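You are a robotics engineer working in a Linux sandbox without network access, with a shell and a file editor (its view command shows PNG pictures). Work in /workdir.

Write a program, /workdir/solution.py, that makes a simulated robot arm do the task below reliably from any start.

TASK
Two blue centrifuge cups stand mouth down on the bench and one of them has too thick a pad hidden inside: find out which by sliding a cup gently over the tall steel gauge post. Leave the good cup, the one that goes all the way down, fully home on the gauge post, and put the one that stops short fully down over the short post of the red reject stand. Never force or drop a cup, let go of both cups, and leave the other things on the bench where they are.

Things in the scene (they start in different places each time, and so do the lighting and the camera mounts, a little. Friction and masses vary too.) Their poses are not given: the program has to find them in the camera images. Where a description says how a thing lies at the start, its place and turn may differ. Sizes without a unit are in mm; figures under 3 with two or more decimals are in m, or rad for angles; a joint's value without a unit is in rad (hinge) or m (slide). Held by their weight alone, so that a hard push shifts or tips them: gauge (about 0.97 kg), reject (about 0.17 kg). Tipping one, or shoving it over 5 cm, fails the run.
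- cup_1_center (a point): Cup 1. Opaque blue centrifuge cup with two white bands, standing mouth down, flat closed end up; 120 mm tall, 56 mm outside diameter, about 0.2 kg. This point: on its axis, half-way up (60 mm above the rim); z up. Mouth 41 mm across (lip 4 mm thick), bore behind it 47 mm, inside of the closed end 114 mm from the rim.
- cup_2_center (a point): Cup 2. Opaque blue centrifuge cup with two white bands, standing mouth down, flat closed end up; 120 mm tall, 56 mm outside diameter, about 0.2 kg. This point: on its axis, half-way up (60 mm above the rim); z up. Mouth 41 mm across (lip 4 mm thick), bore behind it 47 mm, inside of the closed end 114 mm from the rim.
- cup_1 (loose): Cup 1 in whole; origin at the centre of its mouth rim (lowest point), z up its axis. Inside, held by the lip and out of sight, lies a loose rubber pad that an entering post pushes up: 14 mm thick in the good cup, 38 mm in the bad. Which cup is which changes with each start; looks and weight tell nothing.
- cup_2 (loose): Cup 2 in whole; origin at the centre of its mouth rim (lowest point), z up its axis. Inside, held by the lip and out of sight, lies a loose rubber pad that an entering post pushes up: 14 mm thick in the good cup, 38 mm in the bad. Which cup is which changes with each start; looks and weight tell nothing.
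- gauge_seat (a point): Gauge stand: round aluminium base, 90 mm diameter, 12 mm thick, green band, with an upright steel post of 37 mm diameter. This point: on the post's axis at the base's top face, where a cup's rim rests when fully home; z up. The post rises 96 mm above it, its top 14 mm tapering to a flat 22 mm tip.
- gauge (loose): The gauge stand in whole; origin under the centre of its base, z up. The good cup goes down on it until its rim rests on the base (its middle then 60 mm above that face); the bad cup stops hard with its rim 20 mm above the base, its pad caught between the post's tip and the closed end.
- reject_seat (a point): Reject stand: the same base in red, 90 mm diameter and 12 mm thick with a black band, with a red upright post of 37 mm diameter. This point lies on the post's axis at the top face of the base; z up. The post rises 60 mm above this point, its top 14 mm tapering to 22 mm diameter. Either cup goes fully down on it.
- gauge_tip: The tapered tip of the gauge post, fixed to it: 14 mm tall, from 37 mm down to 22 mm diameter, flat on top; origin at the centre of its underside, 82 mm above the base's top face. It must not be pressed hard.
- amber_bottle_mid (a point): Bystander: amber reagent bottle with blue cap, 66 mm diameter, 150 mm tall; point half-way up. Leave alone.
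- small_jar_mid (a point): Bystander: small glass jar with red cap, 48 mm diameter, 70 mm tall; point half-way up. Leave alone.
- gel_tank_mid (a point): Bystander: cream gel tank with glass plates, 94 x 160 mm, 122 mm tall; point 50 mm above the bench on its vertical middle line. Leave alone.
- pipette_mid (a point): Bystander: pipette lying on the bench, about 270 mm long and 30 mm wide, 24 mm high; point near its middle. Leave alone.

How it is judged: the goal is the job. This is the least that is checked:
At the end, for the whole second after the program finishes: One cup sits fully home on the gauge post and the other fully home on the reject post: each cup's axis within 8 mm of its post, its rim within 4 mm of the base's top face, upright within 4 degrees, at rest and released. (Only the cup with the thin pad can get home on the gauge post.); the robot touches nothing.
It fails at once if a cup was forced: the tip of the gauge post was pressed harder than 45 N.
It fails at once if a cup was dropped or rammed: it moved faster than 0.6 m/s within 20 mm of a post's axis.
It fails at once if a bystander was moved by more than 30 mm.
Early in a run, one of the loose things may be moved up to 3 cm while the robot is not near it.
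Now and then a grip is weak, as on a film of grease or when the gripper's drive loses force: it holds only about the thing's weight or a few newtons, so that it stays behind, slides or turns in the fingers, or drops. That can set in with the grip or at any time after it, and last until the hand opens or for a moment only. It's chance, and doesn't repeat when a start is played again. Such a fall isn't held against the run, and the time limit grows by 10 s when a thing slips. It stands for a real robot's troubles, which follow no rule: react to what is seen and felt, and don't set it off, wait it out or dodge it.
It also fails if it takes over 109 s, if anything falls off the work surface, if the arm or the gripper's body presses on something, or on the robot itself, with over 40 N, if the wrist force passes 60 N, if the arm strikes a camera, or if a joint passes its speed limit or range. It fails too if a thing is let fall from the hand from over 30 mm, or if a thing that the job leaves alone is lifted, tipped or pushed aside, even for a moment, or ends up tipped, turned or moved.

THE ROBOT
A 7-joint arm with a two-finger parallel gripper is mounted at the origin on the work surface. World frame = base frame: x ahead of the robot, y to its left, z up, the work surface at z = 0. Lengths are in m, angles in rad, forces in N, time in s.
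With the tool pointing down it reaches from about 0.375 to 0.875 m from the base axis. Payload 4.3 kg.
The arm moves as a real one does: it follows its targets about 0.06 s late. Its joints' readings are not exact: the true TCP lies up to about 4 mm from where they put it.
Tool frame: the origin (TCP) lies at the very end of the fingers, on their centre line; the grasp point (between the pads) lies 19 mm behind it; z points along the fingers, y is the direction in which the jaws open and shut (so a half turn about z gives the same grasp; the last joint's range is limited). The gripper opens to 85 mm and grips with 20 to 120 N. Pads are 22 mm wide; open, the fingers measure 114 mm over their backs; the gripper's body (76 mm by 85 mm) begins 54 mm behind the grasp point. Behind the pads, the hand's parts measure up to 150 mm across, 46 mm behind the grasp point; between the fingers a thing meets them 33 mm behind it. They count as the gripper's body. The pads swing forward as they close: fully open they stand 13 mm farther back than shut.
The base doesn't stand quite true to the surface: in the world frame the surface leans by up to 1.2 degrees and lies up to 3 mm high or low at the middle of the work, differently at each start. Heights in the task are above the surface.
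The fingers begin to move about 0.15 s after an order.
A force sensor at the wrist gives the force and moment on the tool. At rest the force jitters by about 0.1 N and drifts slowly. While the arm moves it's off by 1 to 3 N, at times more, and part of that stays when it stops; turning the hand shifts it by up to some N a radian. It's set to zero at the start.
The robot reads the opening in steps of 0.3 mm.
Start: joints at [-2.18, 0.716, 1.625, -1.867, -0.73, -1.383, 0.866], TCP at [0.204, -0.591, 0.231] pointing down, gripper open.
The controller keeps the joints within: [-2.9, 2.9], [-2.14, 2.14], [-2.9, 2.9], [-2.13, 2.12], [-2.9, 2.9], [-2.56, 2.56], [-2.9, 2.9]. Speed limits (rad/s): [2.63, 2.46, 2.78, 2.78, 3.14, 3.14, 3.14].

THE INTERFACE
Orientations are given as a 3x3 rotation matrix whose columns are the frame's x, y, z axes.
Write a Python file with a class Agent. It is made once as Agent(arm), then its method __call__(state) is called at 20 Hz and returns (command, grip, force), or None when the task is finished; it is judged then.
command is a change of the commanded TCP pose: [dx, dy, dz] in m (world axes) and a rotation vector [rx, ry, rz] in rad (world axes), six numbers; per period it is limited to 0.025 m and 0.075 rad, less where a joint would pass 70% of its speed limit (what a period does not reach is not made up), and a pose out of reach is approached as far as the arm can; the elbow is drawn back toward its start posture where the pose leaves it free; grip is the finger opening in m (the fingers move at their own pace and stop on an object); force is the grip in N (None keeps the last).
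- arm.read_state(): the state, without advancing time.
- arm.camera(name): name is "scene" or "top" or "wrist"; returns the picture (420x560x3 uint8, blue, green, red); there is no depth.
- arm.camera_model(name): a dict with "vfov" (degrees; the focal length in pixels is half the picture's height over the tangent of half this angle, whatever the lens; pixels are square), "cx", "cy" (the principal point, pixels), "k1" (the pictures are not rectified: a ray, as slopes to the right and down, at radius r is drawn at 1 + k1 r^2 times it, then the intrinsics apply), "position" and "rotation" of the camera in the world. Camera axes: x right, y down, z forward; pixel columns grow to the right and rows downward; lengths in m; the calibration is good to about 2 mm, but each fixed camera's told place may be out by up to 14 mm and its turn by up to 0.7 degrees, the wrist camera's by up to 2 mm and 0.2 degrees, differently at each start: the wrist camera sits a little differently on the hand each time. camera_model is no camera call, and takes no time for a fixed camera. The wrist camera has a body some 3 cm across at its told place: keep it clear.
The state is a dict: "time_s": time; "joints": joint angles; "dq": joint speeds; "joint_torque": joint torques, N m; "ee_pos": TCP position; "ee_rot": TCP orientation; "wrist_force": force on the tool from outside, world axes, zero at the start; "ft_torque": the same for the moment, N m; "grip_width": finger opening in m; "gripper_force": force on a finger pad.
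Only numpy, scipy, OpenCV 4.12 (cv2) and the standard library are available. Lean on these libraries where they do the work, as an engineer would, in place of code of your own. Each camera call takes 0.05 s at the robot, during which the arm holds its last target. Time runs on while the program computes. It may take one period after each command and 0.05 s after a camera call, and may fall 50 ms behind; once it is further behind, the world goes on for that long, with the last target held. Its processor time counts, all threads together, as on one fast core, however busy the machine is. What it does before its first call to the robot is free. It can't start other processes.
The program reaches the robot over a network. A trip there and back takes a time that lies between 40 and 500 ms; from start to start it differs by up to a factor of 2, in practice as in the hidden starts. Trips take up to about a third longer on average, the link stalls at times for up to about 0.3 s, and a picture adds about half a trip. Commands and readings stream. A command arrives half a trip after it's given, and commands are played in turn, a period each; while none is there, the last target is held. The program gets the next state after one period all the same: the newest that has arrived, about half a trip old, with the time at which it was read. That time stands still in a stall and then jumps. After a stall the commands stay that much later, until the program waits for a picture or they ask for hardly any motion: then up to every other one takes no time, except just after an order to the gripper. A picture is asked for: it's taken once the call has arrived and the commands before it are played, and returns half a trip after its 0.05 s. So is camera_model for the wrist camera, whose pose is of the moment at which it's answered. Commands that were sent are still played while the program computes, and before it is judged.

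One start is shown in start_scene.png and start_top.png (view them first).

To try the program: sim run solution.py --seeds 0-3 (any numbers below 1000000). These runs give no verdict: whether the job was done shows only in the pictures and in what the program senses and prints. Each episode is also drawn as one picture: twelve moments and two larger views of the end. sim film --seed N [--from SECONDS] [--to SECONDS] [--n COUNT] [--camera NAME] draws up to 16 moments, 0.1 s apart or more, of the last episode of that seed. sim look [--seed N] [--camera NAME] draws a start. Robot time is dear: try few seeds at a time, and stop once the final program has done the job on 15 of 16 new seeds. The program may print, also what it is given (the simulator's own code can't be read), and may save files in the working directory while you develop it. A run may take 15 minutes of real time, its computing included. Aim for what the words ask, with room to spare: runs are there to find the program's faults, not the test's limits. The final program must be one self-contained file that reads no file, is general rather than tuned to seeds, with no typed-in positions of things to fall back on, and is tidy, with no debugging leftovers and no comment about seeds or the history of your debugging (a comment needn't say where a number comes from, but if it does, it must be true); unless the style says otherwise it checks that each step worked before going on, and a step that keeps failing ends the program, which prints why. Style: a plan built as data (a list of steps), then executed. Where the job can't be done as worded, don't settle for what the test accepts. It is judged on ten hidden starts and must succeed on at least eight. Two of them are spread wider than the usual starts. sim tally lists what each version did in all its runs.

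View /workdir/start_scene.png

View /workdir/start_top.png

```bash
cd /workdir; ls -la; sim --help; sim run --help; sim look --help; sim film --help; python3 -c "import cv2,scipy,numpy;print(cv2.__version__,scipy.__version__,numpy.__version__)"; nproc
```

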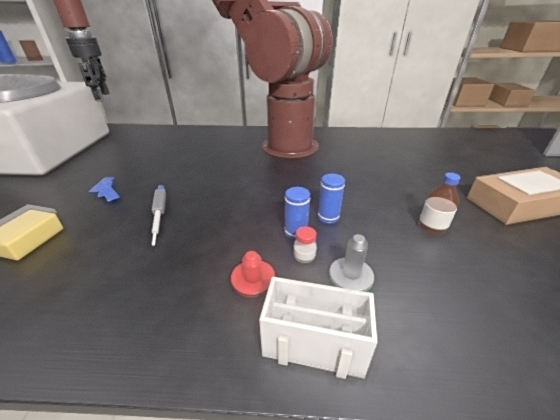

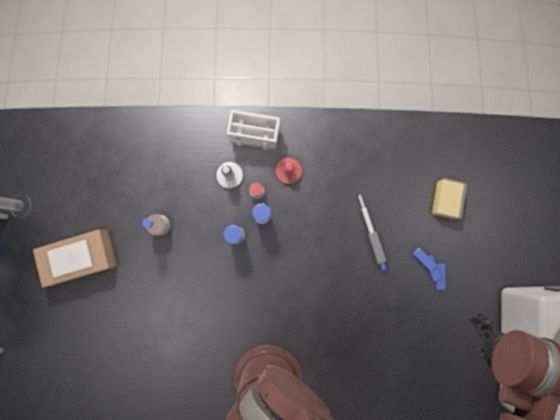

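```text
total 576
drwxr-xr-x  3 agent agent   4096 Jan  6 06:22 .
drwxr-xr-x 23 root  root    4096 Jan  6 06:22 ..
drwxr-xr-x  2 agent agent   4096 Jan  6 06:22 pics
-rw-r--r--  1 agent agent 293118 Jan  1  1970 start_scene.png
-rw-r--r--  1 agent agent 282066 Jan  1  1970 start_top.png
usage: sim [-h] {run,look,film,tally} ...

positional arguments:
  {run,look,film,tally}

options:
  -h, --help            show this help message and exit
usage: sim run [-h] [--seeds SEEDS] [--film] program

positional arguments:
  program

options:
  -h, --help     show this help message and exit
  --seeds SEEDS
  --film
usage: sim look [-h] [--seed SEED] [--camera CAMERA]

options:
  -h, --help       show this help message and exit
  --seed SEED
  --camera CAMERA
usage: sim film [-h] [--seed SEED] [--from START] [--to STOP] [--n N]
                [--camera CAMERA]

options:
  -h, --help       show this help message and exit
  --seed SEED
  --from START
  --to STOP
  --n N
  --camera CAMERA
4.12.0 1.16.1 2.3.5
4
```

```bash
cd /workdir; for s in 0 1 2 3 4 5; do sim look --seed $s --camera top;  sim look --seed $s --camera scene; done; sim look --seed 0 --camera wrist; sim look --seed 0; ls pics; sim tally
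```

```text
picture: /workdir/pics/look_1.png
picture: /workdir/pics/look_2.png
picture: /workdir/pics/look_3.png
picture: /workdir/pics/look_4.png
picture: /workdir/pics/look_5.png
picture: /workdir/pics/look_6.png
picture: /workdir/pics/look_7.png
picture: /workdir/pics/look_8.png
picture: /workdir/pics/look_9.png
picture: /workdir/pics/look_10.png
picture: /workdir/pics/look_11.png
picture: /workdir/pics/look_12.png
picture: /workdir/pics/look_13.png
picture: /workdir/pics/look_14.png
look_1.png
look_10.png
look_11.png
look_12.png
look_13.png
look_14.png
look_2.png
look_3.png
look_4.png
look_5.png
look_6.png
look_7.png
look_8.png
look_9.png
no runs yet
```

```bash
cd /workdir; python3 -c "
import cv2,numpy as np
im=[cv2.imread(f'pics/look_{i}.png') for i in range(1,15)]
print([i.shape for i in im])
cv2.imwrite('m1.png',np.vstack([np.hstack(im[0:6:2]),np.hstack(im[1:6:2])]))
cv2.imwrite('m2.png',np.vstack([np.hstack(im[6:12:2]),np.hstack(im[7:12:2])]))
"
```

View /workdir/m1.png

View /workdir/m2.png

View /workdir/pics/look_13.png

```text
[(420, 560, 3), (420, 560, 3), (420, 560, 3), (420, 560, 3), (420, 560, 3), (420, 560, 3), (420, 560, 3), (420, 560, 3), (420, 560, 3), (420, 560, 3), (420, 560, 3), (420, 560, 3), (420, 560, 3), (420, 560, 3)]
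```

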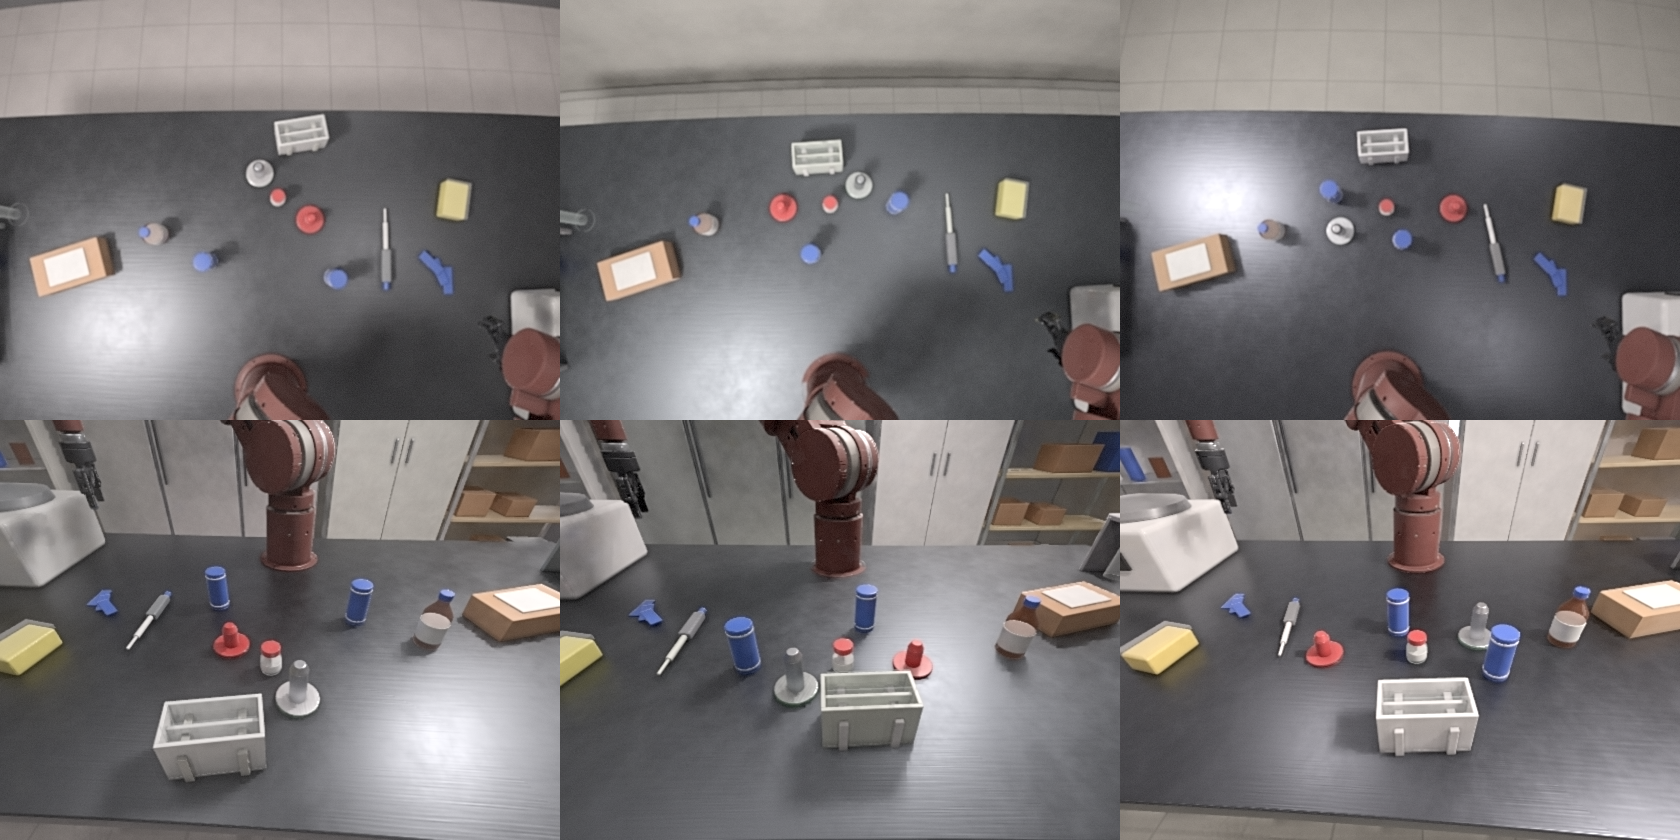

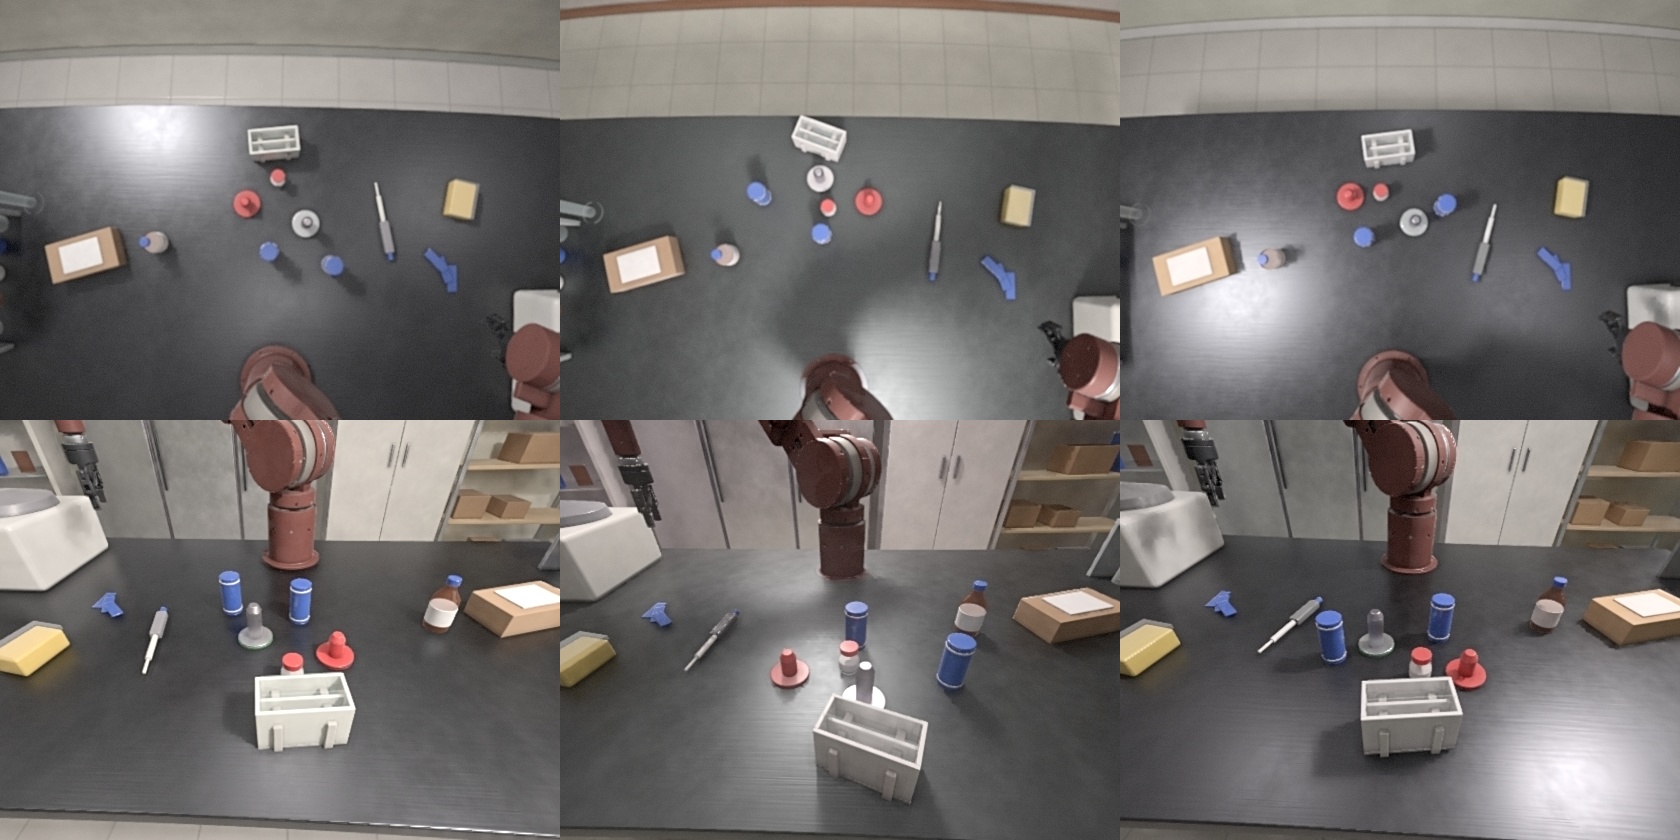

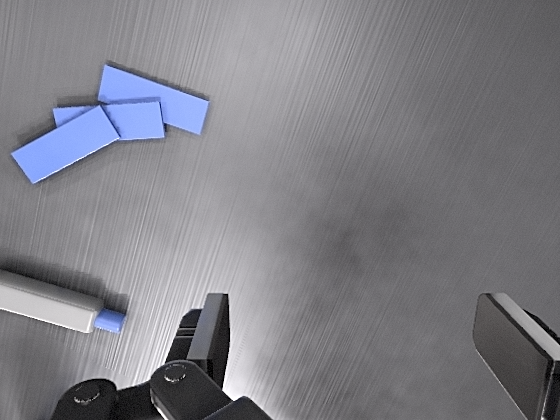

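```bash
cd /workdir; mkdir -p dev; cat > probe.py <<'E'
import numpy as np, pickle, time
np.set_printoptions(precision=4,suppress=True,linewidth=160)
class Agent:
    def __init__(s,arm):
        s.arm=arm; s.n=0
    def __call__(s,st):
        if s.n==0:
            print(st)
            for c in ('top','scene','wrist'):
                m=s.arm.camera_model(c); print(c,m, s.arm.read_state()['time_s'])
            R=np.array(st['ee_rot']);p=np.array(st['ee_pos'])
            print(R.T@(np.array(m['position'])-p), R.T@np.array(m['rotation']))
            for c in ('top','scene','wrist'):
                s.arm.camera(c); print(c,s.arm.read_state()['time_s'])
        print(s.n,st['time_s'],np.array(st['ee_pos']),np.array(st['wrist_force']),st['grip_width'],st['gripper_force'])
        s.n+=1
        if s.n>40: return None
        return [0,0,0.005 if s.n<=15 else 0,0,0,0],0.085 if s.n<15 else 0.05,40
E
sim run probe.py --seeds 0
```

```text
seed 0: ran (4.61 s)
  peaks (forces smoothed over 0.04 s; joint_speed as a share of its limit): {'wrist_N': 0.94, 'joint_speed': 0.07}
  printed:
    {'time_s': 0.0, 'joints': array([-2.1804,  0.7162,  1.6244, -1.8671, -0.7299, -1.3834,  0.866 ]), 'dq': array([-0.0007, -0.0003, -0.0005, -0.0001,  0.0004,  0.0008,  0.    ]), 'joint_torque': array([  -0.013 , -114.136 ,   26.3205,   29.5568,   -1.6894,    0.0207,    0.0187]), 'ee_pos': array([ 0.2035, -0.5907,  0.2309]), 'ee_rot': array([[ 0.3257, -0.9455, -0.    ],
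           [-0.9455, -0.3257,  0.0008],
           [-0.0007, -0.0002, -1.    ]]), 'wrist_force': array([0., 0., 0.]), 'ft_torque': array([-0.0028, -0.0018, -0.0043]), 'gripper_force': 0.0, 'grip_width': 0.085536}
    top {'vfov': 60.29660326950269, 'cx': 279.27908458816256, 'cy': 212.1415255251884, 'k1': -0.09370807764360176, 'position': array([ 0.452 , -0.0396,  1.2216]), 'rotation': array([[-0.013 , -0.9934,  0.1144],
           [-0.9999,  0.0141,  0.0082],
           [-0.0097, -0.1143, -0.9934]])} 0.0
    scene {'vfov': 74.0, 'cx': 276.96022498975435, 'cy': 209.5590328583473, 'k1': 0.019671596147443536, 'position': array([ 1.0909, -0.0003,  0.4916]), 'rotation': array([[-0.0507,  0.6101, -0.7907],
           [ 0.9985,  0.049 , -0.0263],
           [ 0.0227, -0.7908, -0.6116]])} 0.0
    wrist {'vfov': 53.1113185743379, 'cx': 278.0793949230614, 'cy': 209.96313832049023, 'k1': 0.03544650071937127, 'position': array([ 0.2537, -0.6569,  0.3728]), 'rotation': array([[-0.9456, -0.3091, -0.1017],
           [-0.3254,  0.8983,  0.2954],
           [ 0.    ,  0.3124, -0.9499]])} 0.1
    [ 0.0788 -0.026  -0.1419] [[-0.0003 -0.9502 -0.3117]
     [ 1.     -0.0004  0.0002]
     [-0.0003 -0.3117  0.9502]]
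    top 0.425
    scene 0.775
    wrist 1.1083
    0 0.0 [ 0.2035 -0.5907  0.2309] [0. 0. 0.] 0.085536 0.0
    1 1.1583 [ 0.2034 -0.5908  0.2312] [-0.0916 -0.4137 -0.1616] 0.085536 0.0
    2 1.2083 [ 0.2035 -0.5908  0.2312] [-0.1142 -0.2534 -0.0881] 0.085536 0.0
    3 1.2583 [ 0.2034 -0.5908  0.2312] [ 0.0338 -0.1792 -0.041 ] 0.085536 0.0
    4 1.3083 [ 0.2034 -0.5908  0.2312] [-0.0274 -0.0876  0.1731] 0.085536 0.0
    5 1.3583 [ 0.2035 -0.5909  0.2315] [-0.2754 -0.0825 -1.1321] 0.085536 0.0
    6 1.4083 [ 0.2038 -0.5906  0.2336] [ 0.1759  0.5218 -1.3645] 0.085536 0.0
    7 1.4583 [ 0.2039 -0.5897  0.2378] [-0.0777 -0.0643 -1.587 ] 0.08523900000000001 0.0
    8 1.5083 [ 0.2042 -0.5891  0.2438] [ 0.303   0.7352 -0.8211] 0.084942 0.0
    9 1.5583 [ 0.205  -0.5896  0.2508] [-0.6885  0.568  -0.2095] 0.084942 0.0
    10 1.6083 [ 0.2057 -0.5907  0.2577] [0.2488 0.8105 0.363 ] 0.084942 0.0
    11 1.6583 [ 0.2057 -0.5917  0.2638] [0.4652 0.1812 0.2894] 0.084942 0.0
    12 1.7083 [ 0.2052 -0.592   0.269 ] [0.151  0.0436 0.0782] 0.084942 0.0
    13 1.7583 [ 0.2043 -0.5918  0.2735] [-0.0654  0.2203 -0.6556] 0.084942 0.0
    14 1.8083 [ 0.2037 -0.5914  0.2778] [-0.1851  0.29   -0.4574] 0.084942 0.0
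    15 1.8583 [ 0.2032 -0.591   0.2821] [ 0.0359 -0.4336 -0.476 ] 0.084942 0.0
    16 1.9083 [ 0.2031 -0.5908  0.2867] [ 0.0918 -0.129  -0.3756] 0.084942 0.0
    17 1.9583 [ 0.2033 -0.5908  0.2915] [ 0.2624 -0.1618 -0.4726] 0.084942 0.0
    18 2.0083 [ 0.2034 -0.5909  0.2965] [-0.019  -0.0054 -0.2826] 0.084942 0.0
    19 2.05 [ 0.2035 -0.5909  0.3008] [ 0.5103  0.0242 -0.3706] 0.084942 0.0
    20 2.1083 [ 0.2039 -0.5911  0.3065] [-0.4157  0.4688  0.4858] 0.084942 0.0
    21 2.15 [ 0.2044 -0.5916  0.3091] [-0.3381  0.6508  0.3583] 0.084942 0.0
    22 2.2083 [ 0.2046 -0.592   0.31  ] [-0.3704  0.3755 -0.0995] 0.078408 0.0
    23 2.25 [ 0.2046 -0.592   0.31  ] [-0.292   0.4361 -0.341 ] 0.072765 0.0
    24 2.3 [ 0.2046 -0.592   0.31  ] [-0.3408  0.3945 -0.4119] 0.065934 0.0
    25 2.3583 [ 0.2047 -0.5919  0.3099] [-0.1332  0.5107 -0.4067] 0.057321000000000004 0.0
    26 2.4083 [ 0.2043 -0.5917  0.3095] [ 0.051   0.2192 -0.5738] 0.050787 0.0
    27 2.4583 [ 0.2038 -0.5913  0.3087] [ 0.0696  0.2713 -0.3122] 0.049896 0.0
    28 2.5 [ 0.2033 -0.5911  0.3081] [-0.2257  0.0413 -0.3025] 0.049896 0.0
    29 2.5583 [ 0.2027 -0.5907  0.3073] [-0.0223  0.1266 -0.0207] 0.049896 0.0
    30 2.6083 [ 0.2024 -0.5906  0.3068] [ 0.1368  0.1031 -0.3924] 0.049896 0.0
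    31 2.6583 [ 0.2025 -0.5907  0.3065] [ 0.1258  0.1898 -0.1512] 0.049896 0.0
    32 2.7083 [ 0.2027 -0.5908  0.3065] [ 0.0025  0.0408 -0.2477] 0.049896 0.0
    33 2.7583 [ 0.2028 -0.5909  0.3065] [ 0.0308  0.1782 -0.4112] 0.049896 0.0
    34 2.8083 [ 0.2029 -0.5909  0.3064] [ 0.0531  0.1787 -0.1202] 0.049896 0.0
    35 2.8583 [ 0.2029 -0.5909  0.3064] [-0.0812  0.1586 -0.0437] 0.049896 0.0
    36 2.9083 [ 0.2028 -0.591   0.3063] [ 0.1056 -0.21   -0.1385] 0.049896 0.0
    37 2.9583 [ 0.2029 -0.591   0.3063] [ 0.1627  0.2487 -0.2647] 0.049896 0.0
    38 3.0083 [ 0.2028 -0.5911  0.3062] [ 0.0968  0.0689 -0.0004] 0.049896 0.0
    39 3.0583 [ 0.2027 -0.5911  0.3062] [ 0.1462  0.0285 -0.3258] 0.049896 0.0
    40 3.1083 [ 0.2027 -0.5911  0.3061] [ 0.3618  0.4638 -0.1594] 0.049896 0.0
seed 0 drawn, picture: /workdir/pics/film_1_0.png
1 run
```

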